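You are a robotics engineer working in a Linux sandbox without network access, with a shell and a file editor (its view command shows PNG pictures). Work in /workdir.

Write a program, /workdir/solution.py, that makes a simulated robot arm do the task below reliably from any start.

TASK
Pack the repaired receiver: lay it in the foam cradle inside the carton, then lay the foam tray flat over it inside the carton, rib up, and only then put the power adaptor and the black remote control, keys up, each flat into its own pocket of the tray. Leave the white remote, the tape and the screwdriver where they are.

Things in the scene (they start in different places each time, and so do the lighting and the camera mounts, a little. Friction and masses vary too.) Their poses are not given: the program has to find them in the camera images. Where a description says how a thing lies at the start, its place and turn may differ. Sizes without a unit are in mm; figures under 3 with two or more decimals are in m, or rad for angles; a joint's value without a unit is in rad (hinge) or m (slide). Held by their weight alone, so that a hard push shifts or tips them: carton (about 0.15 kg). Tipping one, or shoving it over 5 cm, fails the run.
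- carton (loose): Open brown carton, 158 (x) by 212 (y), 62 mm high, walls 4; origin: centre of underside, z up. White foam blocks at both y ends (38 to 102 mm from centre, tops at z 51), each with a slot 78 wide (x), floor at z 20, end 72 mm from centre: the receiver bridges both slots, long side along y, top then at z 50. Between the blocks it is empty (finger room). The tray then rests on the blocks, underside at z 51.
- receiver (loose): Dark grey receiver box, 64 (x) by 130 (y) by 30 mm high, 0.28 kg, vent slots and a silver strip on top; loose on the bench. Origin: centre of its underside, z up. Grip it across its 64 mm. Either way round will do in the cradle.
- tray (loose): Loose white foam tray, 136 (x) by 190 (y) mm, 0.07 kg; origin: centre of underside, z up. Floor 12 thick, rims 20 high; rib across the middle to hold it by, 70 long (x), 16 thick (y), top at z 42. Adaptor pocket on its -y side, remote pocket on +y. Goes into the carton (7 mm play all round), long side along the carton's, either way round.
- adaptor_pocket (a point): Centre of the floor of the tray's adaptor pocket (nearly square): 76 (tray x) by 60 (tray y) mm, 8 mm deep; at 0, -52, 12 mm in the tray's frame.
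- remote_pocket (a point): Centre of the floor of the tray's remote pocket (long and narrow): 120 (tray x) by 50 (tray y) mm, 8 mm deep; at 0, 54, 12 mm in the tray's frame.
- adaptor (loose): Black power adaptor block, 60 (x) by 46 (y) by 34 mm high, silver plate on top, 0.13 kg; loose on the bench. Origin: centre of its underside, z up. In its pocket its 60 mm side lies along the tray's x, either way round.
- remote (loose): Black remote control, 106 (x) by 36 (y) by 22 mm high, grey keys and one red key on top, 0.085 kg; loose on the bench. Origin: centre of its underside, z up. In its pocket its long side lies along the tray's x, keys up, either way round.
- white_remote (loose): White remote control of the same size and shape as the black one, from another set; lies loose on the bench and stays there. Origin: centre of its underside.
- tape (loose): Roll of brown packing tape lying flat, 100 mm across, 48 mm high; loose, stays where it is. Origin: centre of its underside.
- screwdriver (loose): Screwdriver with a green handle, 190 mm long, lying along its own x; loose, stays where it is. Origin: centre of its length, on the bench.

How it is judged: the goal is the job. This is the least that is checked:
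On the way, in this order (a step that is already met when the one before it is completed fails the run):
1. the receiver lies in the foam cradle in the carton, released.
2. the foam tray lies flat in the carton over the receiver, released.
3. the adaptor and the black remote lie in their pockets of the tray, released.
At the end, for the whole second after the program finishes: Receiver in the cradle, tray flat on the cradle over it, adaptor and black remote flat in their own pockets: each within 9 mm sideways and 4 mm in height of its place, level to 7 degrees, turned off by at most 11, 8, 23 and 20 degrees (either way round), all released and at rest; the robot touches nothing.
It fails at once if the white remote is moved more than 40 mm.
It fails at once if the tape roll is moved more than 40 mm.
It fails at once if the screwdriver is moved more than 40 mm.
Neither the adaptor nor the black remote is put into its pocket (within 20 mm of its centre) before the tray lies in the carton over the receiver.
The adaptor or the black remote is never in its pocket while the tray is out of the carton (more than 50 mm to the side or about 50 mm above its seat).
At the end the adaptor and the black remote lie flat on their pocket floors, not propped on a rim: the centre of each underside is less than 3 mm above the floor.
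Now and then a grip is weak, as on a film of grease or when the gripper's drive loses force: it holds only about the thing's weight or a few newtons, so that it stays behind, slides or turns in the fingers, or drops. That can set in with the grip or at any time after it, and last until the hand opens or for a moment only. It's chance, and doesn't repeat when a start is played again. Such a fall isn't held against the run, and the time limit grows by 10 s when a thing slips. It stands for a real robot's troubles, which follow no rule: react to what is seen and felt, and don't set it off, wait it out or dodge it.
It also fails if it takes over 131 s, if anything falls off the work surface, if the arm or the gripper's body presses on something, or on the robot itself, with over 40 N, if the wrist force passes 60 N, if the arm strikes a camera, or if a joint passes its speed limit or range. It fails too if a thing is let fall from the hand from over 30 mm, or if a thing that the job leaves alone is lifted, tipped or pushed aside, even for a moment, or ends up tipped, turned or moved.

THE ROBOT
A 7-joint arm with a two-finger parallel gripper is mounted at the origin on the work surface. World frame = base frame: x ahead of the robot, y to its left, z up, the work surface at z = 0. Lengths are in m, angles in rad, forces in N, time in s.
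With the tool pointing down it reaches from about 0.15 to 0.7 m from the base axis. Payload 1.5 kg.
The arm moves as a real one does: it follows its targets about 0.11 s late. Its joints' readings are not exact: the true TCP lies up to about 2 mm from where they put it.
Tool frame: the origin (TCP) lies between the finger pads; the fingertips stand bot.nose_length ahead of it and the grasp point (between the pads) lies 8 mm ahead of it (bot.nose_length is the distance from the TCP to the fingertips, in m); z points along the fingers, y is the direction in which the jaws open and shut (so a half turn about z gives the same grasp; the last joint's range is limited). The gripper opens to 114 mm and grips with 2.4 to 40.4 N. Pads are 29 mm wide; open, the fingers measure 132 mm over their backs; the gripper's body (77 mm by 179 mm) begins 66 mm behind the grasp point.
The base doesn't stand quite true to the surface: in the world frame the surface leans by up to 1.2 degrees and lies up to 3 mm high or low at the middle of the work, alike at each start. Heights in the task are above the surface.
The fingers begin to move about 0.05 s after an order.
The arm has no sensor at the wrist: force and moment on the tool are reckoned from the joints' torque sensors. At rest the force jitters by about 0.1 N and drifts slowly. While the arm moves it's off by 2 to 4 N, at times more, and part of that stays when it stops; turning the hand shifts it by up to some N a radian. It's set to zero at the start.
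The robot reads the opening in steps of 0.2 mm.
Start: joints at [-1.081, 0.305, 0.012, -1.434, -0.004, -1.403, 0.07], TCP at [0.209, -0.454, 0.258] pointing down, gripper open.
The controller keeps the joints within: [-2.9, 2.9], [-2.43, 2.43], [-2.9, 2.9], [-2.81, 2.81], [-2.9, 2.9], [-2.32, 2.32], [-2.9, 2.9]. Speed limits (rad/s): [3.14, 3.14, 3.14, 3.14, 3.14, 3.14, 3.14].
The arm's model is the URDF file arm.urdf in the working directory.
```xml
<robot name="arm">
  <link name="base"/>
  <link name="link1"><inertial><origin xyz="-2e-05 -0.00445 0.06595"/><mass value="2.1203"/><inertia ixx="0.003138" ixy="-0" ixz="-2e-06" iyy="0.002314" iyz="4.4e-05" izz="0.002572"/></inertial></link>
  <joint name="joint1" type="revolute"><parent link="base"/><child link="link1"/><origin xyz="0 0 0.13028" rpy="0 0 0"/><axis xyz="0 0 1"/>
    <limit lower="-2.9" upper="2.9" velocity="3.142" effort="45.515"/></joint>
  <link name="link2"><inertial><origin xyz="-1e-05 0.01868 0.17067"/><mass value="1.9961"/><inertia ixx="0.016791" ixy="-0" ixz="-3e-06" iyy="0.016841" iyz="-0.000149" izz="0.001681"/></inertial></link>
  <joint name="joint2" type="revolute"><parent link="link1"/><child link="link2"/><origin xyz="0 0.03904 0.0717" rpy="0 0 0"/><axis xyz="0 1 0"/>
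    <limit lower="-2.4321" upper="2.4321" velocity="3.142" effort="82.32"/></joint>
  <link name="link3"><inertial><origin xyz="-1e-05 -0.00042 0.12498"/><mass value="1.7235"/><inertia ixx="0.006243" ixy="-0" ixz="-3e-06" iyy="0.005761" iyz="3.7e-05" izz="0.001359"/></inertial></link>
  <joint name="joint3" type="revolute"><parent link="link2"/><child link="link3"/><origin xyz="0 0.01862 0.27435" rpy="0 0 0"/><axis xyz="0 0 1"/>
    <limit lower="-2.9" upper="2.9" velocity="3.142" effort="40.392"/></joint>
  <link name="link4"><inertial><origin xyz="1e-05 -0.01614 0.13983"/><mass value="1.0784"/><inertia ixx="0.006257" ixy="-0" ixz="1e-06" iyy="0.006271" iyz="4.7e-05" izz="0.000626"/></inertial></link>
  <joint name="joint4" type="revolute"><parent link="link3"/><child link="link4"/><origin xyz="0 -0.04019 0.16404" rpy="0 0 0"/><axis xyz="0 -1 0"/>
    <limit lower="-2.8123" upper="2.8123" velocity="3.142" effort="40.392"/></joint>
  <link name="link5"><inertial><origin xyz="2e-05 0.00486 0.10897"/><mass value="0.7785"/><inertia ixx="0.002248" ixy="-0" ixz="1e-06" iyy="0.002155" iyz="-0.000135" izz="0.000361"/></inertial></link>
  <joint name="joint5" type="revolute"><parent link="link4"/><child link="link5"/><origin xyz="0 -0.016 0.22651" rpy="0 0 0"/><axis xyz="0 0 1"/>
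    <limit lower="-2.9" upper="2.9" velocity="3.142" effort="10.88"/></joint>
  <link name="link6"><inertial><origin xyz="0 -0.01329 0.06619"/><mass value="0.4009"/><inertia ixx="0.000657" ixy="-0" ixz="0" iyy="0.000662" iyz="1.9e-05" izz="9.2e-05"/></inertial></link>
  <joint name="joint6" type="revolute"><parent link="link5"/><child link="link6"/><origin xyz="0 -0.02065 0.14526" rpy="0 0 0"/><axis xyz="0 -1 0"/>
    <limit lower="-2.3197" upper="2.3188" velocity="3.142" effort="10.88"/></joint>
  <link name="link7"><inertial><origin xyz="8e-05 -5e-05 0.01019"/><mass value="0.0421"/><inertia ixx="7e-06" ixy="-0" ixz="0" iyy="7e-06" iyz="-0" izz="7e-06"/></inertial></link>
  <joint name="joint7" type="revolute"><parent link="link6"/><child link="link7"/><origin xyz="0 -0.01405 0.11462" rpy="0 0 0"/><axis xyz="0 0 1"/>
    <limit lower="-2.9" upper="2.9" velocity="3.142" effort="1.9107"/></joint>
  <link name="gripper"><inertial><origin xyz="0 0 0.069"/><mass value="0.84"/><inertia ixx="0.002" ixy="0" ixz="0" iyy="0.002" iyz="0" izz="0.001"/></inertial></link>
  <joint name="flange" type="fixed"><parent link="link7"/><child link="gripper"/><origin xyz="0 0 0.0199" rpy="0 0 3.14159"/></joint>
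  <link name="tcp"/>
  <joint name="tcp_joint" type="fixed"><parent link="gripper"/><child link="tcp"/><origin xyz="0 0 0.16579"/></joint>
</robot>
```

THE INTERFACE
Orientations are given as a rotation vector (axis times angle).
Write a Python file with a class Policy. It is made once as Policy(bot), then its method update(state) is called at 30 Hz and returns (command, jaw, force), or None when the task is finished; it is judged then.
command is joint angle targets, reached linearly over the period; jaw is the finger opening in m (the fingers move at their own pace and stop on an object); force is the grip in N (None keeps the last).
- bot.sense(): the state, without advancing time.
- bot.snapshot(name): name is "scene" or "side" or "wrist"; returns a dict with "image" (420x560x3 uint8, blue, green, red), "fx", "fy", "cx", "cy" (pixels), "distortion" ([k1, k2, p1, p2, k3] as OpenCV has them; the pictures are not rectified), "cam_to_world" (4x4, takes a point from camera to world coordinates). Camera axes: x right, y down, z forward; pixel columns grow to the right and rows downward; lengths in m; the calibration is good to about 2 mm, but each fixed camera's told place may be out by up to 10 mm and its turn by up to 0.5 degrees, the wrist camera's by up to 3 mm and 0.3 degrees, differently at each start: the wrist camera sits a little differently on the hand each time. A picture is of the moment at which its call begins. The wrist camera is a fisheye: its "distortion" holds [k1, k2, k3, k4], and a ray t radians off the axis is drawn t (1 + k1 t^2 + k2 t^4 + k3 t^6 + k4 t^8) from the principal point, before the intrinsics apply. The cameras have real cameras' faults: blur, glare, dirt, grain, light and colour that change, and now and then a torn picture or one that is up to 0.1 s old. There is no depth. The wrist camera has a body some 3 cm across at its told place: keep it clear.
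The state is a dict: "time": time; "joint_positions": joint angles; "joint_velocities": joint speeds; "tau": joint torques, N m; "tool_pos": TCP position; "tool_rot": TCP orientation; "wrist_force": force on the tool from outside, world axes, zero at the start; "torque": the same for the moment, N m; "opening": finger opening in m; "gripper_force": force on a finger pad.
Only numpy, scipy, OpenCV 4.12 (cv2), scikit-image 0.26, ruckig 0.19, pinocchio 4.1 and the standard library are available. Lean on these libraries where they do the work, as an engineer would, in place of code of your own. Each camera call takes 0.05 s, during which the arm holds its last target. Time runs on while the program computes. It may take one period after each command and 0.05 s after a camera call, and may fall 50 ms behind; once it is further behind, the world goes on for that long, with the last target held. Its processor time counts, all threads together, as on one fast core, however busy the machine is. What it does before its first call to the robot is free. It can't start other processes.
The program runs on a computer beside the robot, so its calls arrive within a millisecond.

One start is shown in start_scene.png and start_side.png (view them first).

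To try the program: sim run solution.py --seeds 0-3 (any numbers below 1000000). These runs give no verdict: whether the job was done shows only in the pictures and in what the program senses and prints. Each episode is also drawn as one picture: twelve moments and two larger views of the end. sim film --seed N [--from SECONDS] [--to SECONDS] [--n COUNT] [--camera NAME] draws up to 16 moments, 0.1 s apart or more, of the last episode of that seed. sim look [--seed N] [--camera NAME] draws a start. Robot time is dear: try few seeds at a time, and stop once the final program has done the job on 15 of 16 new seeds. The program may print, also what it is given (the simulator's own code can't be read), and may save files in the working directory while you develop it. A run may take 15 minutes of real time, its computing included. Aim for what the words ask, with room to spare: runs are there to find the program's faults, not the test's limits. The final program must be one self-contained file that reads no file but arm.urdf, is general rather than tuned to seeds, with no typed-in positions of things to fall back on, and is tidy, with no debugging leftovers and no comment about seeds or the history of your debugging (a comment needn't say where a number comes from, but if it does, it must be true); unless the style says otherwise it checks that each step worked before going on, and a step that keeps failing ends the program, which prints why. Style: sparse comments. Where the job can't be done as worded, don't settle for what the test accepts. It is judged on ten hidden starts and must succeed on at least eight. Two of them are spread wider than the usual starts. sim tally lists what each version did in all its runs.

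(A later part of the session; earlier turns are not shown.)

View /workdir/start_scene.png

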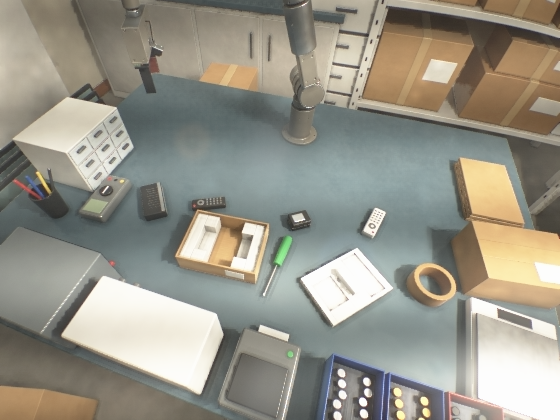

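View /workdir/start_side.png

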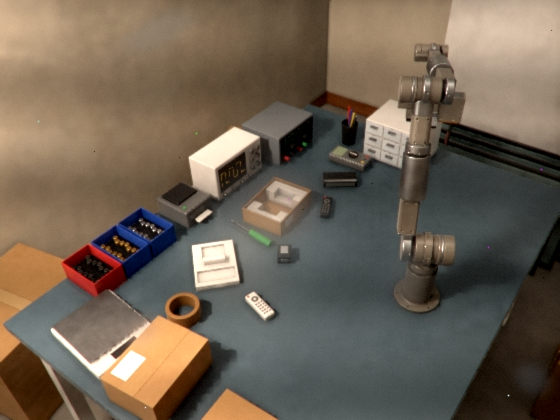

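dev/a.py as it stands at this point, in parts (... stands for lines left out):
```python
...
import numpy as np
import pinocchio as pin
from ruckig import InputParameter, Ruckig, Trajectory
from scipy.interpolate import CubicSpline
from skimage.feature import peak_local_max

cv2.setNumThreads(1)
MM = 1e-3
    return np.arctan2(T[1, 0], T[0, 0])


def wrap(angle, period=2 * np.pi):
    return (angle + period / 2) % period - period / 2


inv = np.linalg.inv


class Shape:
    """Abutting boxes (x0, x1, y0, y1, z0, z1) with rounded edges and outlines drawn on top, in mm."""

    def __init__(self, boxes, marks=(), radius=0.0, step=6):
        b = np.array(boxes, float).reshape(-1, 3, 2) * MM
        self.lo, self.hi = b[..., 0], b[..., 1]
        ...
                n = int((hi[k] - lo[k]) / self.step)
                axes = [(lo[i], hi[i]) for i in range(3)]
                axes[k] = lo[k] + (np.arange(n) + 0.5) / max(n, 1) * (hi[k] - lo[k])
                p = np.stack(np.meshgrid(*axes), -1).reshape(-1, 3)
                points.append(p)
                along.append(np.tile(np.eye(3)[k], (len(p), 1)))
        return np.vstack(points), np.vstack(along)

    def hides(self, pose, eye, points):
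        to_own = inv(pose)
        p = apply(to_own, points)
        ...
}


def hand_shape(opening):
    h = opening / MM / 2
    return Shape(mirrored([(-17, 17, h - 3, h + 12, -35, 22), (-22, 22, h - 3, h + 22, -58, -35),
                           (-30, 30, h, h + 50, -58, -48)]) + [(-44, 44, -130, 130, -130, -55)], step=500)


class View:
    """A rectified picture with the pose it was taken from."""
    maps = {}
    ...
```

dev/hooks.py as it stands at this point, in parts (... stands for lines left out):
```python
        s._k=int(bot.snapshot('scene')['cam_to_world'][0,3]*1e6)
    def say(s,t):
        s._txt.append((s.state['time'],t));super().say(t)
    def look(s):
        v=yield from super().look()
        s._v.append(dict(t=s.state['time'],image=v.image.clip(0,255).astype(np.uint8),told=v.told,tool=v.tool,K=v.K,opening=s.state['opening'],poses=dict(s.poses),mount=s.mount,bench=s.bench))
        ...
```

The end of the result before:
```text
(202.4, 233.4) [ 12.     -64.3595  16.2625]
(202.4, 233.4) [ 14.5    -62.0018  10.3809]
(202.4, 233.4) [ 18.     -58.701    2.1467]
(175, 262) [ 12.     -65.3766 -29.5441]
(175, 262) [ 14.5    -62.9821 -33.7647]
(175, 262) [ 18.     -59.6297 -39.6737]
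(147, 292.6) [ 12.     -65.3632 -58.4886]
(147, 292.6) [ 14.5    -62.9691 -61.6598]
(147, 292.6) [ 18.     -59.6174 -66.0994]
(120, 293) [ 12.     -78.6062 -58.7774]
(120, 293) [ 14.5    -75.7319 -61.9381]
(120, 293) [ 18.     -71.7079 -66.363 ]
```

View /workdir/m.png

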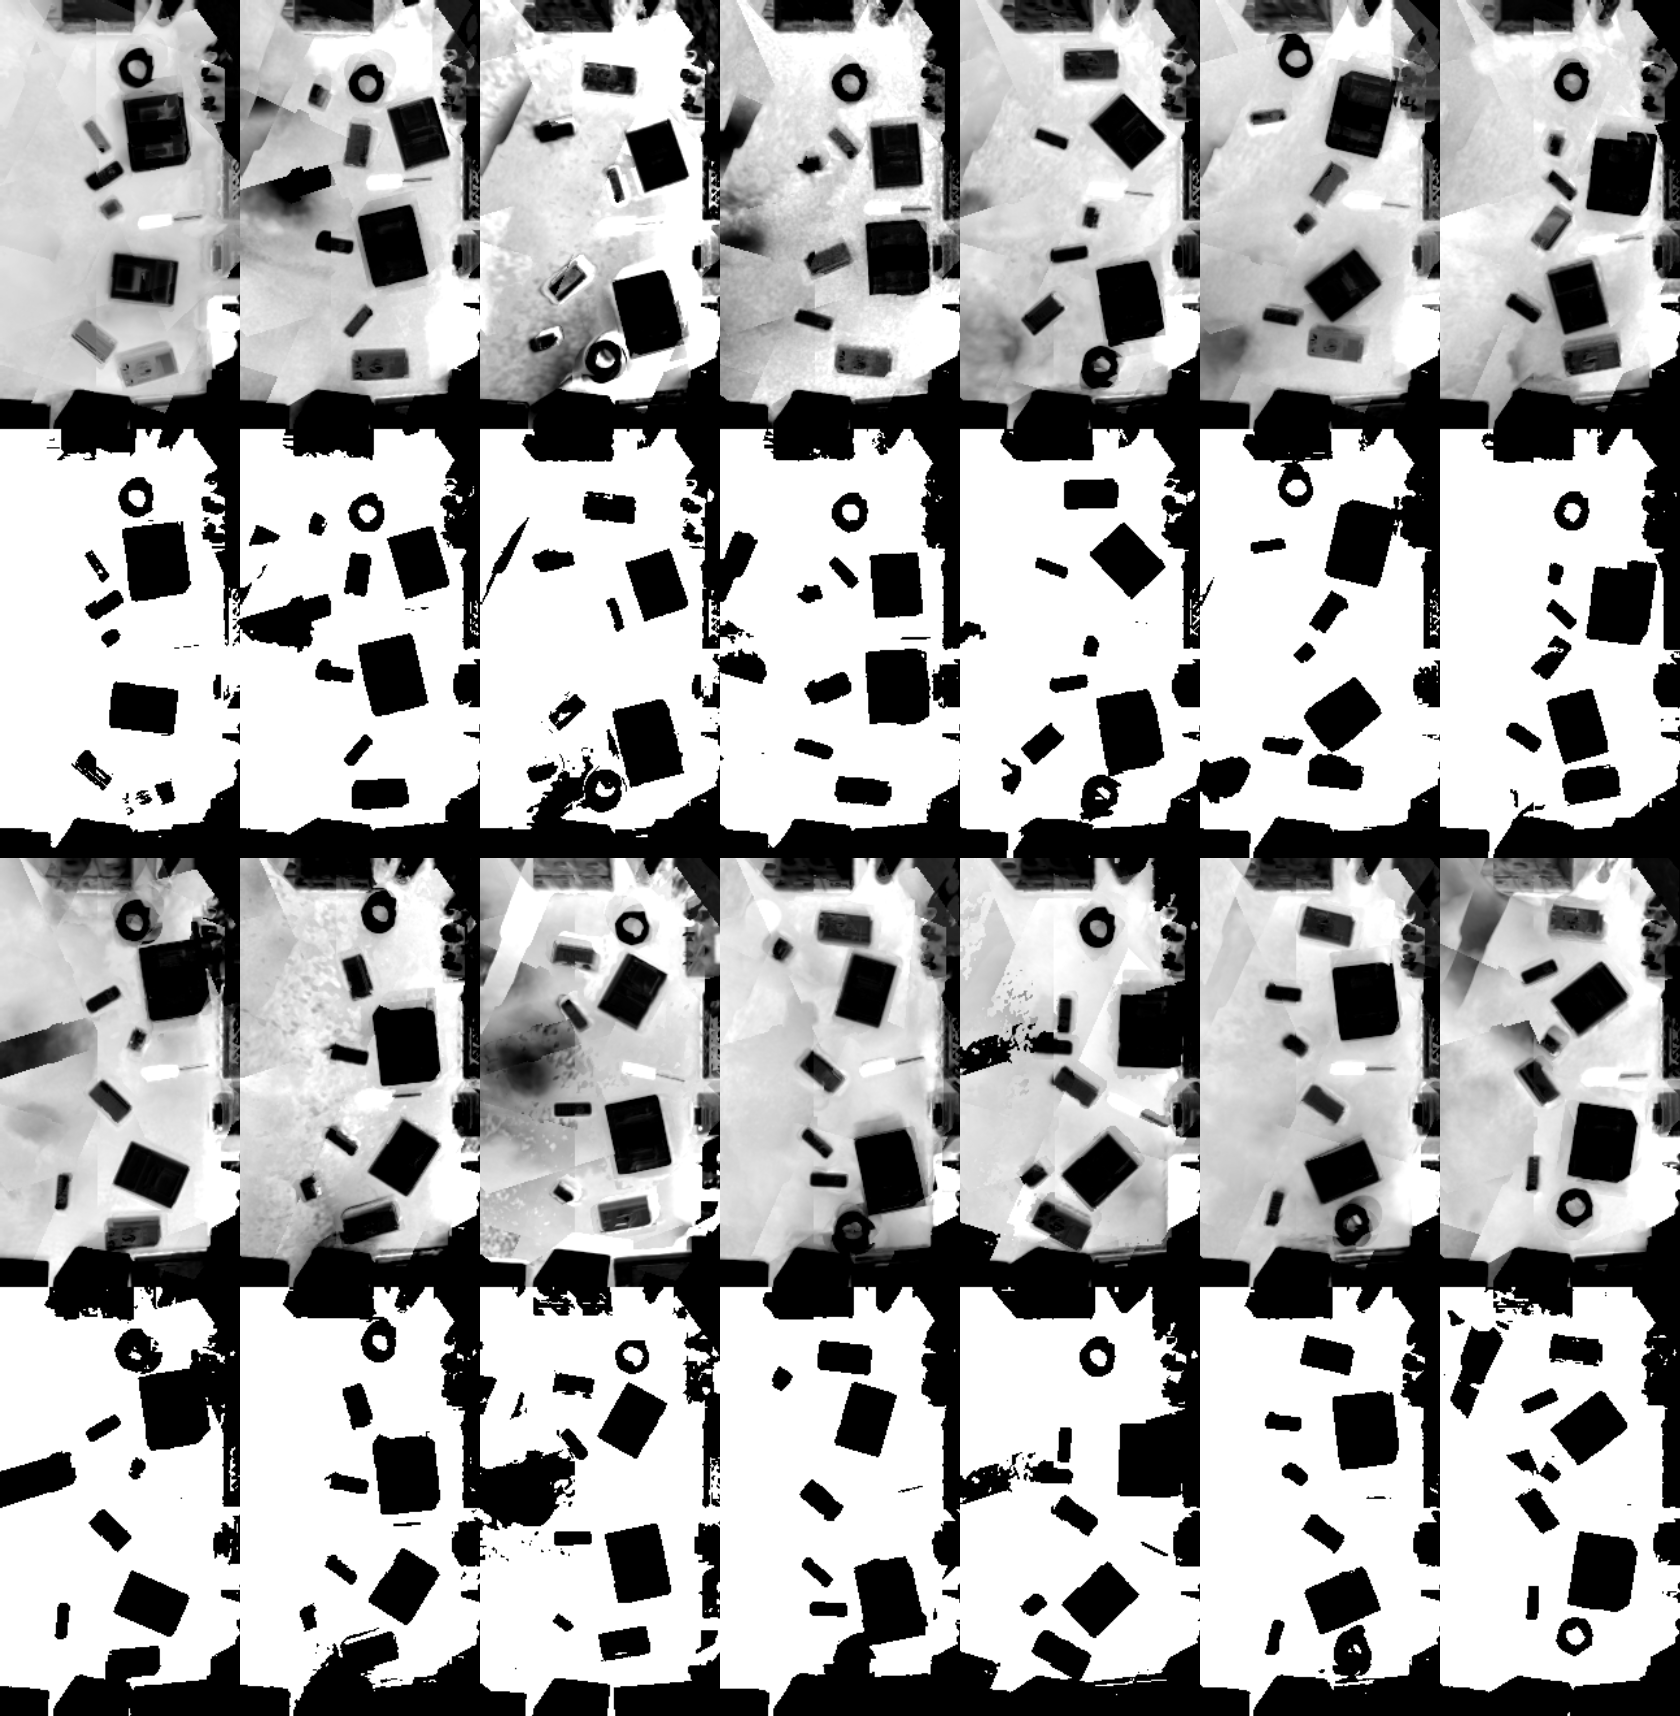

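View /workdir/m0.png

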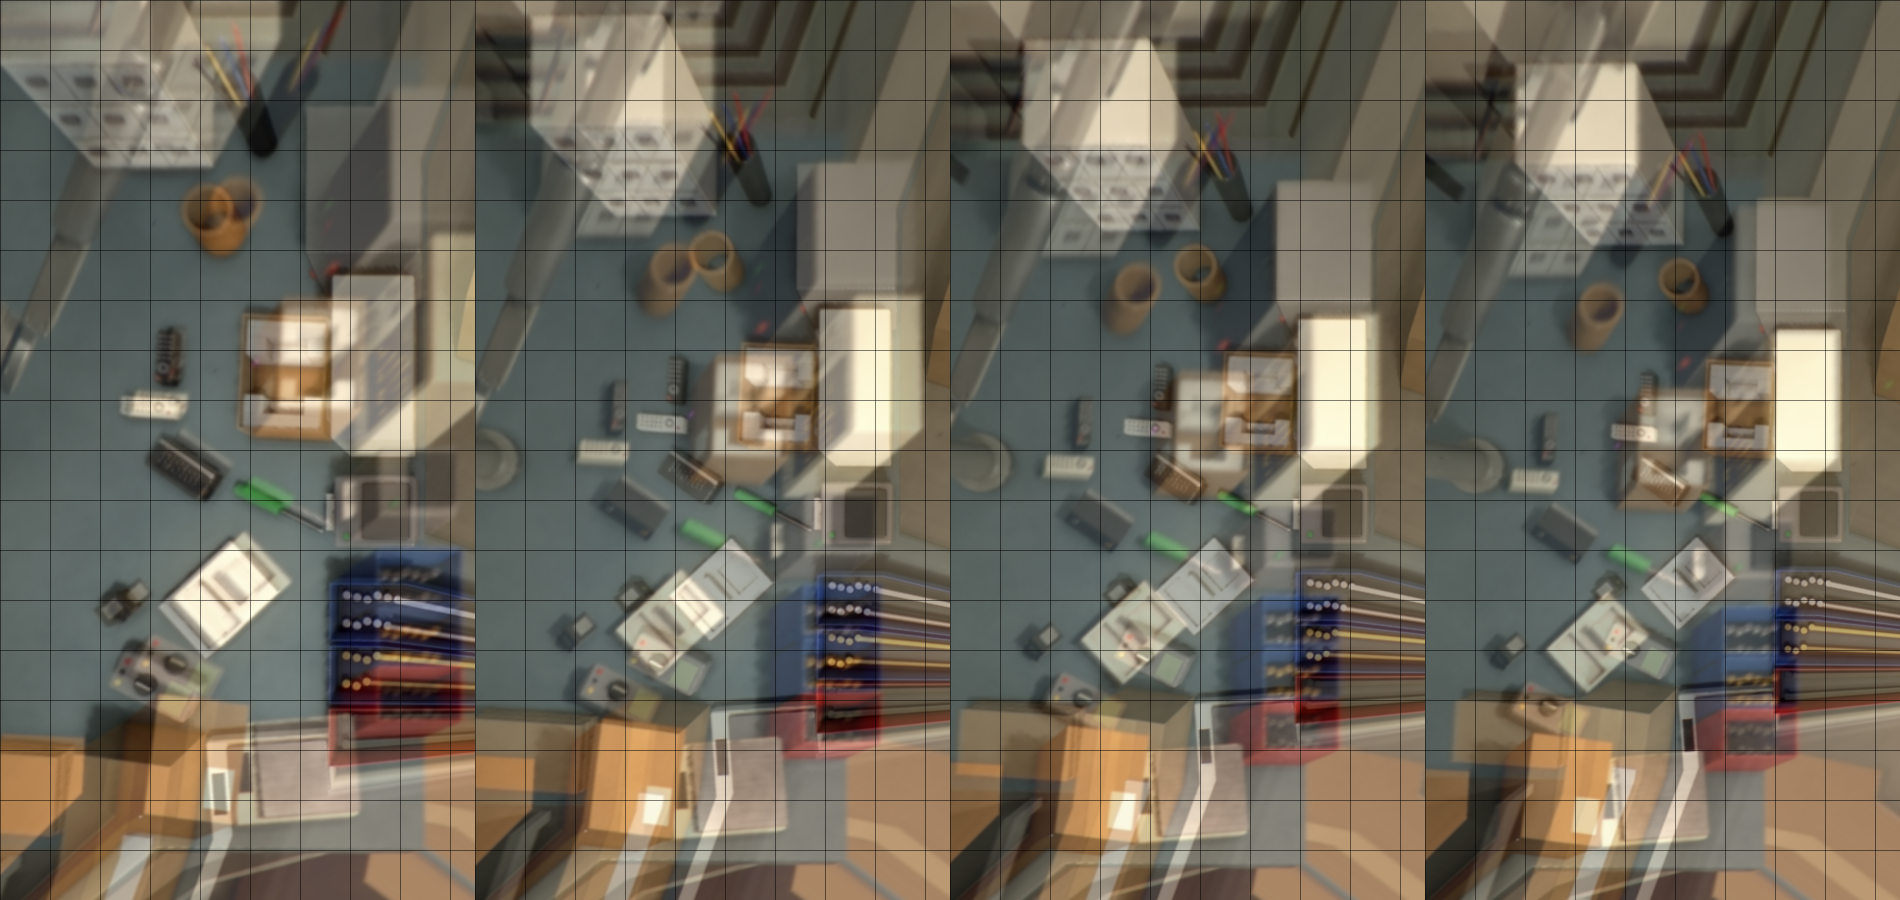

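```bash
cd /workdir; python3 - <<'E'
a=open('dev/a.py').read()
a=a.replace('''from scipy.interpolate import CubicSpline
''','''from scipy.interpolate import CubicSpline
from scipy.ndimage import distance_transform_edt
''')
a=a.replace('''inv = np.linalg.inv
''','''def tilt_of(T):
    return np.arccos(np.clip(T[2, 2], -1, 1))


def lattice(*axes):
    return np.stack(np.meshgrid(*axes), -1).reshape(-1, len(axes))


''').replace('''def wrap(angle, period=2 * np.pi):
    return (angle + period / 2) % period - period / 2


''','').replace('MM = 1e-3\n','inv = np.linalg.inv\nMM = 1e-3\n').replace('\n\n\n\nclass Shape','\n\n\nclass Shape')
a=a.replace("p = np.stack(np.meshgrid(*axes), -1).reshape(-1, 3)","p = lattice(*axes)")
a=a.replace('''    def hides(self''','''    def lying(self, face):
        """Its pose on a plane when turned by face, and its size that way up."""
        size = np.abs(face[:3, :3]) @ self.size
        return frame((0, 0, size[2] / 2)) @ face @ frame(-self.centre), size

    def touches(self, pose, points, margin):
        p = apply(inv(pose), points)
        p = p[(np.abs(p - self.centre) < self.size / 2 + margin).all(1), None]
        return ((p > self.lo - margin) & (p < self.hi + margin)).all(2).any()

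    def hides(self''')
a=a.replace('''def hand_shape(opening):''','''DARK = ("receiver", "remote", "adaptor")
FACES = [frame(rotvec=np.pi / 2 * np.array(r))
         for r in ((0, 0, 0), (2, 0, 0), (1, 0, 0), (-1, 0, 0), (0, 1, 0), (0, -1, 0))]


def hand_shape(opening):
    """What the hand hides from the wrist camera, generously, in the tool frame."""''').replace('}\n\n\nDARK','}\nDARK')
a=a.replace('''class View:''','''def hand_points(opening, nose):
    """Points on the fingers, the gripper's body and the camera, in the tool frame."""
    y = opening / 2 + np.array([0, 0.009])
    fingers = lattice(np.linspace(-0.013, 0.013, 4), [*y, *-y], np.linspace(nose, -0.055, 10))
    body = lattice(np.linspace(-0.039, 0.039, 9), np.linspace(-0.09, 0.09, 15), (-0.057, -0.08))
    return np.vstack([fingers, body, lattice((0.065, 0.098), (-0.017, 0.017), (-0.129, -0.163))])


class View:''')
open('dev/a.py','w').write(a)
s=open('dev/b.py').read()
s=s[:s.index('class Failure')]
s=s.replace('''    unit = np.stack(np.meshgrid(*[np.linspace(-1, 1, 11)] * 2, [0]), -1).reshape(-1, 3)
    rim = unit[np.abs(unit).max(1) == 1]
    top = (0, 0, shape.size[2])
    inner = apply(pose, unit * (shape.size / 2 - 0.004) + top)
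    outer = apply(pose, rim * (shape.size / 2 + 0.015) + top)
''','''    up = np.abs(pose[2, :3]).argmax()
    unit = np.roll(lattice([0], *[np.linspace(-1, 1, 11)] * 2), up, 1)
    rim = unit[np.abs(unit).max(1) == 1]
    top = shape.centre + np.eye(3)[up] * np.sign(pose[2, up]) * shape.size / 2
    inner = apply(pose, unit * (shape.size / 2 - 0.004) + top)
    outer = apply(pose, rim * (shape.size / 2 + 0.015) + top)
''')
s=s.replace("return q if inside.all() and q[3] < -0.15 else None","return q if inside.all() and q[3] < -0.15 and -2.1 < q[5] < -0.25 else None")
s=s.replace("np.sinc(np.arccos(min(own[2, 2], 1)) / np.pi)","np.sinc(tilt_of(own) / np.pi)")
s=s.replace('''class Arm:''','''class Clutter:
    """Where the bench is covered by things that have no model here, judged by its colour."""
    CELL = 0.004

    def __init__(self, views, mount, bench, bodies):
        self.lo, hi = np.array(BENCH)
        xs, ys = (np.arange(a, b, self.CELL) for a, b in zip(self.lo, hi))
        self.grid = apply(bench, np.dstack([*np.meshgrid(xs, ys), np.full((len(ys), len(xs)), 0.008)]))
        teal, green = [], []
        for v in views:
            camera = v.pose(mount)
            seen = v.sees(camera, self.grid.reshape(-1, 3)).reshape(self.grid.shape[:2])
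            colour = v.colours(v.project(camera, self.grid)) + 10
            b, g, r = (colour / colour.sum(2, keepdims=True)).transpose(2, 0, 1)
            hue = b + g - 2 * r
            teal.append(seen & (hue > 0.6 * np.percentile(hue[seen], 60)))
            green.append(seen & (g - b > np.median((g - b)[seen]) + 0.08))
        self.covered = ((np.sum(teal, 0) < 2) | (np.sum(green, 0) > 1)) & ~self.footprints(bodies, 0.012)

    def footprints(self, bodies, margin):
        return np.any([(np.abs(apply(inv(p), self.grid)[..., :2]) < s.size[:2] / 2 + margin).all(2)
                       for s, p in bodies], 0)

    def hits(self, points):
        cells = ((points[points[:, 2] < 0.05, :2] - self.lo) / self.CELL).round().astype(int)
        return self.covered[tuple(np.clip(cells[:, ::-1], 0, np.array(self.covered.shape) - 1).T)].sum()

    def free_spot(self, bodies, near):
        room = distance_transform_edt(~(self.covered | self.footprints(bodies, 0))) * self.CELL
        radius = np.linalg.norm(self.grid, axis=2)
        score = np.minimum(room, 0.13) - 0.05 * np.linalg.norm(self.grid - near, axis=2)
        return self.grid.reshape(-1, 3)[np.argmax(score - (np.abs(radius - 0.4) > 0.1)), :2]


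class Arm:''')
s+='''def backed(pose, distance):
    return pose @ frame((0, 0, -distance))


def grasps(name, nose):
    """Yields the thing's width between the jaws and tool poses in its frame, from deep to shallow."""
    if name == "tray":
        centre, size, axes = np.array([0, 0, 0.031]), np.array([0.07, 0.016, 0.022]), [1]
    else:
        centre, size, axes = SHAPES[name].centre, SHAPES[name].size, range(3)
    pad = lattice(np.linspace(-0.01, 0.01, 6), [0], nose - np.arange(0.002, 0.04, 0.004))
    for k in (k for k in axes if size[k] < OPEN - 0.007):
        square = (turn(np.pi / 2), turn(0), FACES[2])[k]
        for side, pitch, offset in lattice((0, np.pi), np.radians(np.arange(0, 360, 15)), (0, -0.016, 0.016)):
            def depths(aim=frame(centre) @ square @ frame(rotvec=(0, pitch, 0)) @ turn(side) @ DOWN, offset=offset):
                for tips in np.arange(0.0095, -0.06, -0.002):
                    grasp = aim @ frame((offset, 0, tips - nose))
                    on = (np.abs(apply(grasp, pad) - centre) < size / 2).all(1).sum()
                    if on < 6:
                        return
                    yield grasp, on
            yield size[k], abs(offset), depths


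class Failure(Exception):
    pass


class Policy:
    def __init__(self, bot):
        self.bot = bot
        self.arm = Arm()
        self.state, self.q, self.jaw, self.force = None, None, OPEN, GRIP
        self.mount, self.bench, self.clutter = np.eye(4), np.eye(4), None
        self.poses, self.packed = {}, []
        self.steps = self.run()

    def update(self, state):
        self.state = state
        if self.q is None:
            self.q = np.array(state["joint_positions"])
        try:
            next(self.steps)
        except StopIteration:
            return None
        except Failure as why:
            self.say(f"stopped: {why}")
            return None
        return self.q.copy(), self.jaw, self.force

    def say(self, text):
        print(f"{self.state['time']:5.1f} s  {text}")

    # Moving

    def tool(self):
        return frame(self.state["tool_pos"], self.state["tool_rot"])

    def target(self):
        return self.arm.pose(self.q)

    def hand(self, opening):
        return hand_points(opening, self.bot.nose_length)

    def move(self, goal, speed=0.45, stop=lambda: False):
        """Returns False if stop() broke the move off."""
        knots = self.arm.path(self.q, goal)
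        if knots is None:
            raise Failure(f"{goal[:3, 3].round(3)} is out of reach")
        path = CubicSpline(np.linspace(0, 1, len(knots)), knots)
        length = np.linalg.norm(goal[:3, 3] - self.target()[:3, 3]) + 1e-4
        swing = np.abs(path(path.x, 1)).max() + 1e-4
        limits = InputParameter(1)
        limits.current_position, limits.target_position = [0], [1]
        limits.max_velocity = [min(speed / length, 2.0 / swing)]
        limits.max_acceleration = [min(1.2 / length, 6.0 / swing)]
        limits.max_jerk = [limits.max_acceleration[0] * 8]
        timing = Trajectory(1)
        Ruckig(1).calculate(limits, timing)
        for t in np.arange(PERIOD, timing.duration + PERIOD, PERIOD):
            self.q = path(timing.at_time(min(t, timing.duration))[0][0])
            yield
            if stop():
                return False
        return True

    def feel_way(self, goal, speed, limit, stop=lambda: False):
        """Move until the hand is pushed up by limit newtons. Returns whether it got there."""
        start = self.state["wrist_force"][2]

        def halt():
            return self.state["wrist_force"][2] - start > limit or stop()

        arrived = yield from self.move(goal, speed, halt)
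        for _ in range(4 if arrived else 0):
            yield
            if halt():
                arrived = False
                break
        if not arrived:
            self.q = np.array(self.state["joint_positions"])
        return arrived

    def over(self, goal, points, *without):
        """The pose above goal at which the points clear everything on the way there."""
        floor = max(apply(p, s.points)[:, 2].max() for s, p in self.bodies(*without)) + 0.018
        start, end = cylindrical(self.target()), cylindrical(goal)
        hang = min((points @ hand_pose(*(start + u * (end - start)))[2, :3]).min() for u in np.linspace(0, 1, 7))
        return raised(goal, max(floor - hang - goal[2, 3], 0))

    def travel(self, goal):
        top = self.over(goal, self.hand(OPEN))
        rise = self.over(raised(goal, -1), self.hand(OPEN))[2, 3] - self.target()[2, 3]
        if rise > 0.005:
            yield from self.move(raised(self.target(), rise))
        yield from self.move(top)
        if top[2, 3] > goal[2, 3] + 1e-4:
            yield from self.move(goal, 0.25)

    def settle(self):
        for _ in range(15):
            yield
            if np.abs(self.state["joint_positions"] - self.q).max() < 0.003:
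                break
        for _ in range(4):
            yield

    def set_jaw(self, opening):
        self.jaw, self.force = opening, GRIP
        history = []
        while len(history) < 60 and (len(history) < 6 or np.ptp(history[-3:]) > 3e-4):
            yield
            history.append(self.state["opening"])

    # Seeing

    def picture(self, name):
        return View(name, [self.bot.snapshot(name) for _ in range(3)], self.tool(), self.state["opening"])

    def look(self):
        yield from self.settle()
        view = self.picture("wrist")
        yield
        return view

    def bodies(self, *without):
        return [(SHAPES[n], p) for n, p in self.poses.items() if n not in without]

    def refine(self, name, pose, views, sigma, reach=0.008):
        """Sigma is the doubt sideways, in height, in tilt and in yaw."""
        shape = SHAPES[name]
        middle = frame(apply(pose, shape.centre))
        own = inv(middle) @ pose
        x, quality, count = fit(views, [shape], lambda x: ([middle @ frame(x[:3], x[3:]) @ own], self.mount),
                                np.repeat(sigma, (2, 1, 2, 1)), reach, self.bodies(name))
        return middle @ frame(x[:3], x[3:]) @ own, quality[0] * min(count[0] / 30, 1)

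    def either_way(self, name, pose, views, sigma, reach=0.008):
        return max((self.refine(name, pose @ turn(flip), views, sigma, reach) for flip in (0, np.pi)),
                   key=lambda found: found[1])

    def calibrate(self, views):
        """Fit the bench plane, the wrist camera's mount and the things on the bench together."""
        flat = [inv(self.bench) @ p for p in self.poses.values()]
        flat = [frame((*p[:2, 3], 0), (0, 0, yaw_of(p))) for p in flat]

        def bench(x):
            return frame((0.5, 0, x[0]), (x[1], x[2], 0)) @ frame((-0.5, 0, 0))

        def build(x):
            poses = [bench(x) @ p @ frame((a, b, 0), (0, 0, c)) for p, (a, b, c) in zip(flat, x[9:].reshape(-1, 3))]
            return poses, frame(x[3:6], x[6:9])

        sigma = [0.003, 0.012, 0.012] + [0.002] * 3 + [0.007] * 3 + [0.01, 0.01, 0.1] * len(flat)
        x, _, _ = fit(views, [SHAPES[n] for n in self.poses], build, sigma, rounds=3)
        poses, self.mount = build(x)
        self.bench, self.poses = bench(x), dict(zip(self.poses, poses))

    def align(self, view):
        """Correct a fixed camera's pose on the things found so far."""
        shapes, poses = zip(*self.bodies())
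        middle = frame(np.mean([p[:3, 3] for p in poses], 0))
        tries = []
        for shift in lattice((-0.012, 0, 0.012), (-0.012, 0, 0.012), [0]):
            def error(x):
                return middle @ frame(x[:3] + shift, x[3:]) @ inv(middle)
            x, quality, count = fit([view], shapes, lambda x: ([error(x) @ p for p in poses], None),
                                    [0.01] * 3 + [0.006] * 3, 0.012)
            tries.append((quality @ count / (count.sum() + 1), error(x)))
        view.told = inv(max(tries, key=lambda t: t[0])[1]) @ view.told

    def plausible(self, name, pose, views):
        """A bonus for the right shade; None for a light thing or a place already taken."""
        centre = apply(pose, SHAPES[name].centre[None])
        if centre[0, 2] < 0 or np.linalg.norm(centre) > REACH or any(
                s.touches(p, centre, 0.004) for s, p in self.bodies(name)):
            return None
        dark = darkness(views, self.mount, SHAPES[name], pose) if name in DARK else 0
        return 0.2 * dark if dark > -0.2 else None

    def find(self, name, views):
        """The best place for the thing lying upright on the bench."""
        size = TRAY_SLAB if name == "tray" else SHAPES[name].size
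        found = []
        for guess in outlines(views, self.mount, self.bench, size, BENCH, 40 if name in DARK else 8):
            bonus = self.plausible(name, guess, views)
            taken = any((np.abs(apply(inv(p), guess[:3, 3])[:2]) < s.size[:2] / 2).all() for s, p in self.bodies())
            if bonus is not None and not taken and len(found) < (6 if name in DARK else 4):
                pose, quality = self.either_way(name, guess, views, (0.01, 0.003, 0.005, 0.1))
                found.append((quality + bonus, pose))
        if not found:
            raise Failure(f"the {name} is nowhere to be seen")
        return max(found, key=lambda f: f[0])[1]

    def survey(self):
        fixed = [self.picture("scene"), self.picture("side")]
        views = [(yield from self.look())]
        for place in SURVEY:
            yield from self.move(hand_pose(*place))
            views.append((yield from self.look()))
        self.locate_all(views, fixed)

    def locate_all(self, views, fixed):
        for name in ("carton", "tray"):
            self.poses[name] = self.find(name, views)
        self.calibrate(views)
        for view in fixed:
            self.align(view)
        self.poses["tray"] = self.either_way("tray", self.poses["tray"], views + fixed, CLOSE)[0]
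        for name in DARK:
            self.poses[name] = self.find(name, views + fixed)
        self.calibrate(views)
        self.clutter = Clutter(views + fixed, self.mount, self.bench, self.bodies())

    def recheck(self, name, views, sigma=CLOSE, reach=0.008):
        """Update a thing's pose and that of what lies in it. Returns whether it was seen there."""
        old = self.poses[name]
        new, quality = self.refine(name, old, views, sigma, reach)
        self.note("recheck", name, old, new, quality)
        if quality > 0.35:
            for other in {name, *(n for n in self.packed if name in ("carton", SEATS[n][0]))}:
                self.poses[other] = new @ inv(old) @ self.poses[other]
        return quality > 0.5

    def note(self, *a):
        pass

    def find_fallen(self, name, views, near):
        """The best pose for the thing near a place, any way up and on top of anything, and its score."""
        shape = SHAPES[name]
        area = (near[:2] - 0.2, near[:2] + 0.2)
        loose = (0.01, 0.012, 0.2, 0.15)

        def scored(guess):
            pose, quality = self.either_way(name, guess, views, loose, 0.012)
            bonus = self.plausible(name, pose, views)
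            return -1 if bonus is None else quality + bonus - 0.02 * tilt_of(pose), pose

        found = []
        for face in FACES[:1] if name == "tray" else FACES[::2]:
            lying, size = shape.lying(face)
            for level in (0, 0.022, 0.045, 0.067) if size[2] < 0.07 else (0,):
                top = TRAY_SLAB if name == "tray" else size
                guesses = [g @ lying for g in outlines(views, self.mount, raised(self.bench, level), top, area, 12)]
                found += [scored(g) for g in guesses if self.plausible(name, g, views) is not None][:0]
                found += map(scored, [g for g in guesses if self.plausible(name, g, views) is not None][:2])
        for _ in range(2):
            found.sort(key=lambda f: -f[0])
            for _, pose in found[:1]:
                turns = [(0, 0.35, 0), (0, -0.35, 0), (0.35, 0, 0), (-0.35, 0, 0)]
                turns += [] if name == "tray" else [(np.pi, 0, 0)]
                found += [scored(pose @ frame(shape.centre, r) @ frame(-shape.centre)) for r in turns]
        return max(found, key=lambda f: f[0], default=(-1, None))

    def search(self, name):
        near = self.poses.pop(name)[:3, 3]
        self.jaw = OPEN
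        radius, bearing = np.clip(np.hypot(*near[:2]), 0.3, 0.6), np.arctan2(near[1], near[0])
        side = 1 if cylindrical(self.target())[3] > 0 else -1
        views = []
        for sweep in (0, 1):
            places = [(radius, bearing - side * s * 0.04, 0.19, side * s * 1.2) for s in (1, 0, -1)]
            if sweep:
                places = [(radius - 0.08, bearing + side * s * 0.2, 0.25, side * s * 0.5) for s in (-1, 1)]
            for place in places:
                yield from self.travel(hand_pose(*place))
                views.append((yield from self.look()))
            self.recheck("carton", views, (0.012, 0.001, 0.003, 0.1), 0.016)
            score, pose = self.find_fallen(name, views, near)
            self.note("search", name, self.seat(name), pose, score)
            if score > (0.6 if name in DARK else 0.4) - 0.15 * sweep:
                self.poses[name] = pose
                return
        raise Failure(f"the {name} can't be found again")

    def in_hand(self, name, grasp, view):
        """The grasp as the view shows it: the same object unless the thing has clearly slipped."""
        def attempt(start, sigma):
            def pose(x):
                return frame(x[:3] + start[:3], x[3:] + start[3:]) @ inv(grasp)
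            x, quality, count = fit([view], [SHAPES[name]], lambda x: ([view.tool @ pose(x)], self.mount), sigma)
            return quality[0] * min(count[0] / 30, 1), inv(pose(x))

        steady, g0 = attempt(np.zeros(6), (0.0015, 0.0015, 0.0015, 0.01, 0.015, 0.02))
        starts = lattice([0], [0], (0.002, 0.01), [0], (-0.5, -0.22, 0, 0.22, 0.5), [0])
        quality, seen = max((attempt(s, (0.003, 0.0015, 0.005, 0.01, 0.1, 0.02)) for s in starts), key=lambda a: a[0])
        self.note("steady", name, np.eye(4), inv(g0) @ grasp, steady)
        self.note("loose", name, np.eye(4), inv(seen) @ grasp, quality)
        return seen if quality > max(steady + 0.12, 0.5) else grasp

    # Planning

    def seat(self, name):
        base, offset = SEATS[name]
        return self.poses[base] @ frame(offset)

    def seated(self, name):
        off = inv(self.seat(name)) @ self.poses[name]
        return (np.hypot(*off[:2, 3]) < 0.007 and abs(off[2, 3]) < 0.004 and tilt_of(off) < 0.085
                and abs(np.sin(yaw_of(off))) < (0.1 if SEATS[name][0] == "carton" else 0.2))

    def collides(self, name, points):
        return (apply(inv(self.bench), points)[:, 2].min() < MARGIN
                or any(s.touches(p, points, MARGIN) for s, p in self.bodies(name)))

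    def plan(self, name, goals):
        """The cheapest (grasp, goal, width) that keeps the hand clear at both ends, or None."""
        start, now = self.poses[name], cylindrical(self.target())[3]
        options = []
        for width, offset, depths in grasps(name, self.bot.nose_length):
            grasp = next((g for g, _ in depths()), None)
            if grasp is None or tilt_of(start @ grasp @ DOWN) > 1.1:
                continue
            a = cylindrical(start @ grasp)
            for extra, goal in goals:
                if tilt_of(goal @ grasp @ DOWN) < 1.1:
                    b = cylindrical(goal @ grasp)
                    cost = (extra + 6 * (np.hypot(*a[4:]) ** 1.5 + 1.3 * np.hypot(*b[4:]) ** 1.5) + 90 * offset
                            + 20 * width + 0.15 * abs(a[3] - now) + 0.3 * abs(b[3] - a[3])
                            + 5 * max(abs(a[3]) - 2.4, abs(b[3]) - 2.4, 0))
                    options.append((cost, width, depths, goal))
        best, cheapest = None, np.inf
        for cost, width, depths, goal in sorted(options, key=lambda o: o[0]):
            if cost >= cheapest:
                break
            wide, narrow = self.hand(min(width + 0.014, OPEN)), self.hand(min(width + 0.01, OPEN))
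            for grasp, on in depths():
                there = apply(start @ grasp, wide)
                if (self.collides(name, there) or self.collides(name, apply(goal @ grasp, narrow))
                        or SHAPES[name].touches(start, there, MARGIN)):
                    continue
                cost += 10 / on + 0.4 * min(self.clutter.hits(there), 8)
                if cost < cheapest and self.reachable(start @ grasp, goal @ grasp):
                    best, cheapest = (grasp, goal, width), cost
                break
        return best

    def reachable(self, pick, place):
        q = self.q
        for pose in (raised(backed(pick, 0.05), 0.06), pick, raised(pick, 0.1), raised(place, 0.07), place):
            knots = self.arm.path(q, pose)
            if knots is None:
                return False
            q = knots[-1]
        return True

    def choose(self, name):
        """A plan straight to the seat, or else to a free spot with the thing nearer to upright."""
        plan = self.plan(name, [(0, self.seat(name) @ turn(flip)) for flip in (0, np.pi)])
        if plan:
            return plan, True
        spot = self.bench @ frame((*self.clutter.free_spot(self.bodies(name), self.poses[name][:3, 3]), 0))
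        goals = []
        for face in FACES[:1] if name == "tray" else FACES:
            lying, size = SHAPES[name].lying(face)
            goals += [(8 * tilt_of(face) + 30 * size[2], spot @ turn(yaw) @ lying) for yaw in np.arange(6) * np.pi / 3]
        plan = self.plan(name, goals)
        if not plan:
            raise Failure(f"the {name} lies where the hand can't take it")
        return plan, False

    # The job

    def weak(self):
        if self.state["gripper_force"] < 0.75 * GRIP:
            self.force = 40.0
        return self.force > GRIP

    def let_go(self, width):
        yield from self.set_jaw(min(width + 0.01, OPEN))
        yield from self.move(backed(self.target(), 0.035), 0.15)

    def pick(self, name, grasp, width, certain):
        """Grip the thing and lift it a little. Returns what went wrong, if anything."""
        self.jaw = min(width + 0.014, OPEN)
        yield from self.travel(backed(self.poses[name] @ grasp, 0.05))
        if not self.recheck(name, [(yield from self.look())]) and not certain:
            raise Mishap("is not where it was")
        hold = self.poses[name] @ grasp
        if np.linalg.norm(backed(hold, 0.05)[:3, 3] - self.target()[:3, 3]) > 0.002:
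            yield from self.move(backed(hold, 0.045))
        if not (yield from self.feel_way(hold, 0.06, 7)):
            yield from self.move(backed(self.target(), 0.04), 0.15)
            raise Mishap("could not be reached: the fingers met something")
        yield from self.set_jaw(0)
        if abs(self.state["opening"] - width) > 0.004:
            yield from self.let_go(max(width, self.state["opening"]))
            raise Mishap("was not gripped squarely")
        return hold

    def transfer(self, name, certain):
        (grasp, goal, width), to_seat = self.choose(name)
        shape, base = SHAPES[name], SEATS[name][0]
        hold = yield from self.pick(name, grasp, width, certain)

        def lost():
            self.weak()
            return self.state["opening"] < width - 0.003

        def load():
            return np.vstack([self.hand(width), apply(inv(grasp), shape.points)])

        def check():
            if lost():
                self.poses[name] = self.tool() @ inv(grasp)
                self.jaw = min(width + 0.014, OPEN)
                raise Mishap("fell from the hand")

        top = self.over(raised(goal @ grasp, 0.03), load(), name)
        firm = yield from self.move(raised(hold, 0.015), 0.08, self.weak)
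        if firm:
            view = yield from self.look()
            firm = not self.weak() and self.in_hand(name, grasp, view) is grasp
        if firm or self.regrips >= 2:
            firm = yield from self.move(raised(hold, max(top[2, 3] - hold[2, 3], 0.02)), 0.2,
                                        lambda: lost() or self.weak() and self.regrips < 2)
        if not firm:
            if not lost():
                yield from self.feel_way(raised(hold, 0.002), 0.1, 6, lost)
            fell = lost() and self.tool()[2, 3] > hold[2, 3] + 0.02
            self.regrips += 1
            yield from self.let_go(width + 0.004)
            raise Mishap("slipped as it was lifted", fell)
        yield from self.move(top, 0.3, lost)
        check()

        for last in (False, True):
            view = yield from self.look()
            check()
            seen = self.in_hand(name, grasp, view)
            if seen is not grasp:
                self.say(f"the {name} has shifted in the fingers")
            grasp = seen
            self.poses[name] = view.tool @ inv(grasp)
            if to_seat and name != "tray":
                before = self.poses[base]
                self.recheck(base, [view])
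                goal = self.poses[base] @ inv(before) @ goal
            place = self.landing(shape, goal, grasp)
            if np.linalg.norm(place[:2, 3] - top[:2, 3]) > 0.002 or tilt_of(inv(top) @ place) > 0.02:
                top = raised(place, max(top[2, 3] - place[2, 3], 0.03))
                yield from self.move(top, 0.15, lost)
            if (yield from self.feel_way(raised(place, 0.006), 0.055, 7, lost)):
                yield from self.feel_way(raised(place, -0.002), 0.012, 4, lost)
            check()
            early = self.tool()[2, 3] - place[2, 3]
            self.note("early", name, place, self.tool(), 0)
            if early < 0.0065 or last:
                break
            self.say(f"the {name} touched down {early / MM:.0f} mm early")
            yield from self.move(top, 0.1, lost)
        self.poses[name] = goal
        yield from self.let_go(width)
        if early > 0.004:
            raise Mishap("did not go down all the way")

    def landing(self, shape, goal, grasp):
        """The tool pose that sets the thing on its goal, leaning no further than the hand may."""
        place = goal @ grasp
        lean = cylindrical(place)
        for share in (1, 0.5, 0):
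            pose = hand_pose(*lean[:4], *lean[4:] * share)
            pose[:3, 3] += apply(goal, shape.centre) - apply(pose @ inv(grasp), shape.centre)
            pose[2, 3] += apply(goal, shape.points)[:, 2].min() - apply(pose @ inv(grasp), shape.points)[:, 2].min()
            if self.arm.path(self.q, pose) is not None:
                break
        return pose

    def inspect(self, name):
        """Look at the thing from above. Returns whether it is where it is thought to be."""
        pose = self.poses[name]
        self.jaw = OPEN
        radius, bearing = min(np.hypot(*pose[:2, 3]), 0.68), np.arctan2(pose[1, 3], pose[0, 3])
        twist = np.clip(cylindrical(self.target())[3], -2.6, 2.6)
        yield from self.travel(hand_pose(radius, bearing, max(pose[2, 3], 0.03) + 0.11, twist))
        views = [(yield from self.look())]
        if np.linalg.norm(pose[:3, 3] - self.seat(name)[:3, 3]) < 0.03:
            self.recheck(SEATS[name][0], views)
        return self.recheck(name, views)

    def pack(self, name):
        self.regrips, certain = 0, False
        for _ in range(7):
            try:
                yield from self.transfer(name, certain)
                astray = False
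            except Mishap as mishap:
                self.say(f"the {name} {mishap.args[0]}")
                astray = mishap.astray
            certain = astray or not (yield from self.inspect(name))
            if certain:
                yield from self.search(name)
            if self.seated(name):
                self.packed.append(name)
                self.note("RESULT", name, self.seat(name), self.poses[name], 0)
                self.say(f"the {name} is in place")
                return
        raise Failure(f"the {name} could not be put in place in seven tries")

    def run(self):
        yield from self.survey()
        for name in SEATS:
            yield from self.pack(name)
        if not (yield from self.inspect("adaptor")):
            yield from self.search("adaptor")
        if not self.seated("adaptor"):
            self.packed.remove("adaptor")
            yield from self.pack("adaptor")
        self.say("done")
'''
s=s.replace('''                found += [scored(g) for g in guesses if self.plausible(name, g, views) is not None][:0]
''','')
s=s.replace('''class Policy:''','''class Mishap(Exception):
    """A try that went wrong; astray if the thing may now lie anywhere nearby."""

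    def __init__(self, what, astray=True):
        super().__init__(what)
        self.astray = astray


class Policy:''')
open('dev/b.py','w').write(s)
a=open('dev/a.py').read()
a=a.replace('MM = 1e-3\n','''
MM = 1e-3
PERIOD = 1 / 30
OPEN = 0.114
GRIP = 30.0
MARGIN = 0.0022
REACH = 0.78
BENCH = ((0.12, -0.6), (0.8, 0.6))
TRAY_SLAB = (0.136, 0.19, 0.02)
CLOSE = (0.004, 0.001, 0.003, 0.04)
# Hand poses (radius, bearing, height, twist) from which the bench is first looked over.
SURVEY = [(0.48, -0.55, 0.24, -1.3), (0.52, -0.42, 0.28, 0), (0.50, 0, 0.28, 0), (0.52, 0.42, 0.28, 0),
          (0.48, 0.55, 0.24, 1.3), (0.44, -0.05, 0.24, 1.3)]
# In packing order: what each thing goes into, and where.
SEATS = {
    "receiver": ("carton", (0, 0, 0.020)),
    "tray": ("carton", (0, 0, 0.051)),
    "adaptor": ("tray", (0, -0.052, 0.012)),
    "remote": ("tray", (0, 0.054, 0.012)),
}
''',1)
open('dev/a.py','w').write(a)
h=open('dev/hooks.py').read()
h=h.replace('''    def look(s):''','''    def note(s,what,name,old,new,q):
        if new is None: return
        d=inv(old)@new
        if abs(yaw_of(d))>2 and d[2,2]>0: d=d@turn(np.pi)
        s.say(f"      {what} {name} {(d[:3,3]*1e3).round(1)} {np.degrees(cv2.Rodrigues(d[:3,:3])[0].ravel()).round(1)} q={q:.2f} f={s.state['gripper_force']:.0f}")
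    def picture(s,n):
        v=super().picture(n)
        if n!='wrist': s._fixed=getattr(s,'_fixed',[])+[v.image.astype(np.uint8)]
        return v
    def look(s):''')
open('dev/hooks.py','w').write(h)
E
sh dev/mk.sh; cd dev; cat > t7.py <<'E'
from lib import *
import os;os.chdir('/workdir')
class B: nose_length=.019
for f in sorted(glob.glob('data/s_*'))[:14]:
    V=[View(*o) for o in pickle.load(open(f,'rb'))]
    P=Policy(B);P.state={'time':0};t=time.process_time();P.locate_all(V[2:],V[:2]);print(f,time.process_time()-t)
    P.q=np.array([-1.0799,  0.3094,  0.0145, -1.4387,  0.0007, -1.3999,  0.0697]);P.q=P.arm.path(P.q,hand_pose(*SURVEY[-1]))[-1]
    pickle.dump((P.poses,P.mount,P.bench,P.clutter,P.q),open(f.replace('s_','p_'),'wb'))
    for n in SEATS:
        t=time.process_time();(g,goal,w),d=P.choose(n)
        print('  ',n,d,w,(g[:3,3]*1e3).round(1),cylindrical(P.poses[n]@g)[3:].round(2),cylindrical(goal@g)[3:].round(2),P.clutter.hits(apply(P.poses[n]@g,P.hand(w+.014))),round(time.process_time()-t,2))
        P.poses[n]=goal
E
OPENBLAS_NUM_THREADS=1 python3 t7.py
```

```text
data/s_920309.pkl 6.2627537030000004
   receiver True 0.064 [-0.   0.  24.5] [-0.07  0.   -0.01] [-1.3   0.01 -0.  ] 0 0.13
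   tray True 0.016 [-0.  -0.  42.5] [ 1.36  0.   -0.01] [ 0.27  0.01 -0.  ] 0 0.1
   adaptor True 0.046 [ 0.   0.  30.5] [-0.47  0.01 -0.  ] [ 0.2   0.01 -0.  ] 0 0.19
   remote True 0.036000000000000004 [ 0.   0.  30.5] [1.5  0.01 0.  ] [ 0.35  0.01 -0.  ] 0 0.19
data/s_920988.pkl 5.883660612
   receiver True 0.064 [ 0.  -0.  24.5] [ 2.14  0.01 -0.  ] [ 1.18  0.   -0.01] 0 0.13
   tray True 0.016 [ 0.   0.  42.5] [ 0.07  0.01 -0.  ] [-0.39  0.   -0.01] 0 0.1
   adaptor True 0.046 [ 0.   0.  30.5] [-0.4   0.01  0.  ] [-0.31  0.01 -0.  ] 0 0.21
   remote True 0.036000000000000004 [-0.  -0.  30.5] [ 1.69  0.   -0.01] [-0.47  0.   -0.01] 0 0.21
data/s_926867.pkl 6.166715609000001
   receiver True 0.064 [ 0.  -0.  24.5] [ 1.9  -0.   -0.01] [ 0.9  -0.   -0.01] 0 0.13
   tray True 0.016 [-0.  -0.  42.5] [-0.05  0.01 -0.01] [-0.67 -0.   -0.01] 0 0.09
   adaptor True 0.046 [-0.  -0.  30.5] [ 1.96 -0.01 -0.01] [ 2.41 -0.   -0.01] 5 0.25
   remote True 0.036000000000000004 [ 0.   0.  30.5] [ 1.44  0.01 -0.01] [-0.61 -0.   -0.01] 0 0.2
data/s_929522.pkl 5.8700704990000006
   receiver True 0.064 [-0.   0.  24.5] [-0.69  0.   -0.01] [-1.82  0.   -0.01] 0 0.14
   tray True 0.016 [ 0.   0.  42.5] [ 0.19  0.01 -0.  ] [-0.25  0.   -0.01] 0 0.09
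   adaptor True 0.046 [-0.  -0.  30.5] [ 0.15  0.01 -0.  ] [-0.18  0.   -0.01] 0 0.3
   remote True 0.036000000000000004 [ 0.   0.  30.5] [ 1.24  0.01 -0.  ] [-0.33  0.   -0.01] 0 0.2
data/s_930078.pkl 8.095086502000001
   receiver True 0.064 [ 0.  -0.  24.5] [ 1.75  0.   -0.01] [ 1.01  0.   -0.01] 0 0.19
   tray True 0.016 [-0.  -0.  42.5] [-0.37  0.01 -0.  ] [-0.56  0.   -0.01] 0 0.15
   adaptor True 0.046 [-0.  -0.  30.5] [-1.38  0.01 -0.01] [-0.62  0.   -0.01] 0 0.33
   remote True 0.036000000000000004 [ 0.   0.  30.5] [ 0.89  0.01 -0.  ] [-0.49  0.   -0.01] 0 0.3
data/s_931658.pkl 8.945302095999999
   receiver True 0.064 [-0.   0.  24.5] [ 2.4   0.01 -0.  ] [2.26 0.01 0.  ] 0 0.23
   tray True 0.016 [-0.  -0.  42.5] [ 0.55  0.01 -0.  ] [0.69 0.01 0.  ] 0 0.17
   adaptor True 0.046 [ 0.   0.  30.5] [ 2.3   0.01 -0.  ] [0.63 0.01 0.  ] 0 0.36
   remote True 0.036000000000000004 [ 0.   0.  30.5] [0.6  0.01 0.  ] [0.75 0.01 0.  ] 0 0.35
data/s_932150.pkl 8.294453633000003
   receiver True 0.064 [ 0.  -0.  24.5] [ 2.12  0.01 -0.01] [ 1.89  0.01 -0.  ] 0 0.14
   tray True 0.016 [-0.  -0.  42.5] [-0.71  0.   -0.01] [ 0.32  0.01 -0.  ] 0 0.12
   adaptor True 0.046 [-0.  -0.  30.5] [-0.84  0.01 -0.  ] [ 0.24  0.01 -0.  ] 0 0.22
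   remote True 0.036000000000000004 [ 0.   0.  30.5] [ 0.95  0.01 -0.  ] [ 0.39  0.01 -0.  ] 0 0.2
data/s_932694.pkl 9.183045575000008
   receiver True 0.064 [ 0.  -0.  24.5] [ 0.59  0.01 -0.  ] [1.84 0.01 0.  ] 0 0.23
   tray True 0.016 [ 0.   0.  42.5] [ 1.49  0.   -0.01] [0.27 0.01 0.  ] 0 0.18
   adaptor True 0.046 [ 0.   0.  30.5] [ 2.09  0.01 -0.  ] [0.34 0.01 0.  ] 0 0.37
   remote True 0.036000000000000004 [ 0.   0.  30.5] [ 0.79  0.   -0.01] [0.19 0.01 0.  ] 0 0.35
data/s_935207.pkl 8.490971869999996
   receiver True 0.064 [ 0.  -0.  24.5] [ 1.82  0.01 -0.  ] [ 1.6   0.01 -0.01] 0 0.17
   tray True 0.016 [ 0.   0.  42.5] [ 0.18  0.   -0.01] [ 0.03  0.01 -0.01] 0 0.12
   adaptor True 0.046 [ 0.   0.  30.5] [ 0.37 -0.   -0.01] [ 0.11  0.01 -0.01] 0 0.26
   remote True 0.036000000000000004 [ 0.   0.  30.5] [ 0.18  0.   -0.01] [-0.06  0.01 -0.01] 0 0.26
data/s_942648.pkl 7.835121744000006
   receiver True 0.064 [ 0.  -0.  24.5] [ 0.9   0.01 -0.  ] [ 1.06  0.   -0.01] 0 0.16
   tray True 0.016 [ 0.   0.  42.5] [ 0.92  0.01 -0.  ] [-0.51  0.   -0.01] 0 0.12
   adaptor True 0.046 [ 0.   0.  30.5] [-0.14 -0.   -0.01] [-0.43  0.   -0.01] 0 0.25
   remote True 0.036000000000000004 [16.  -0.  30.5] [ 1.37  0.01 -0.  ] [-0.59  0.   -0.01] 0 0.35
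data/s_945008.pkl 7.725889504000008
   receiver True 0.064 [ 0.  -0.  24.5] [ 0.71  0.01 -0.01] [ 0.93  0.   -0.01] 0 0.16
   tray True 0.016 [ 0.   0.  42.5] [ 0.7   0.01 -0.  ] [-0.64  0.   -0.01] 0 0.13
   adaptor True 0.046 [-0.  -0.  30.5] [-0.1   0.01 -0.  ] [-0.58  0.   -0.01] 0 0.25
   remote True 0.036000000000000004 [ 0.   0.  30.5] [ 0.24  0.   -0.01] [-0.7   0.   -0.01] 0 0.25
data/s_945524.pkl 7.866455783999996
   receiver True 0.064 [ 0.  -0.  24.5] [ 0.51  0.01 -0.  ] [ 1.8   0.01 -0.  ] 0 0.17
   tray True 0.016 [ 0.   0.  42.5] [ 0.33  0.   -0.01] [ 0.23  0.01 -0.  ] 0 0.12
   adaptor True 0.046 [-0.  -0.  30.5] [ 1.69  0.   -0.01] [ 0.3   0.01 -0.  ] 0 0.25
   remote True 0.036000000000000004 [ 0.   0.  30.5] [ 2.02  0.01 -0.  ] [ 0.15  0.01 -0.  ] 0 0.26
data/s_949198.pkl 8.289109307999993
   receiver True 0.064 [-0.   0.  24.5] [ 0.41  0.   -0.01] [ 1.8   0.01 -0.  ] 0 0.19
   tray True 0.016 [ 0.   0.  42.5] [ 0.68  0.   -0.01] [ 0.23  0.01 -0.  ] 0 0.14
   adaptor True 0.046 [-0.  -0.  30.5] [ 0.79  0.01 -0.  ] [ 0.3   0.01 -0.  ] 0 0.29
   remote True 0.036000000000000004 [ 0.   0.  30.5] [ 0.93  0.   -0.01] [ 0.15  0.01 -0.  ] 0 0.29
data/s_962740.pkl 8.800000161
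   receiver True 0.064 [-0.   0.  24.5] [ 0.88  0.   -0.01] [ 1.39  0.   -0.01] 0 0.23
   tray True 0.016 [-0.  -0.  42.5] [ 1.29  0.01 -0.  ] [-0.18  0.   -0.01] 0 0.17
   adaptor True 0.046 [-0.  -0.  30.5] [ 0.84  0.01 -0.01] [-0.26  0.   -0.01] 0 0.34
   remote True 0.036000000000000004 [ 0.   0.  30.5] [ 0.99  0.   -0.01] [-0.1   0.   -0.01] 0 0.35
```

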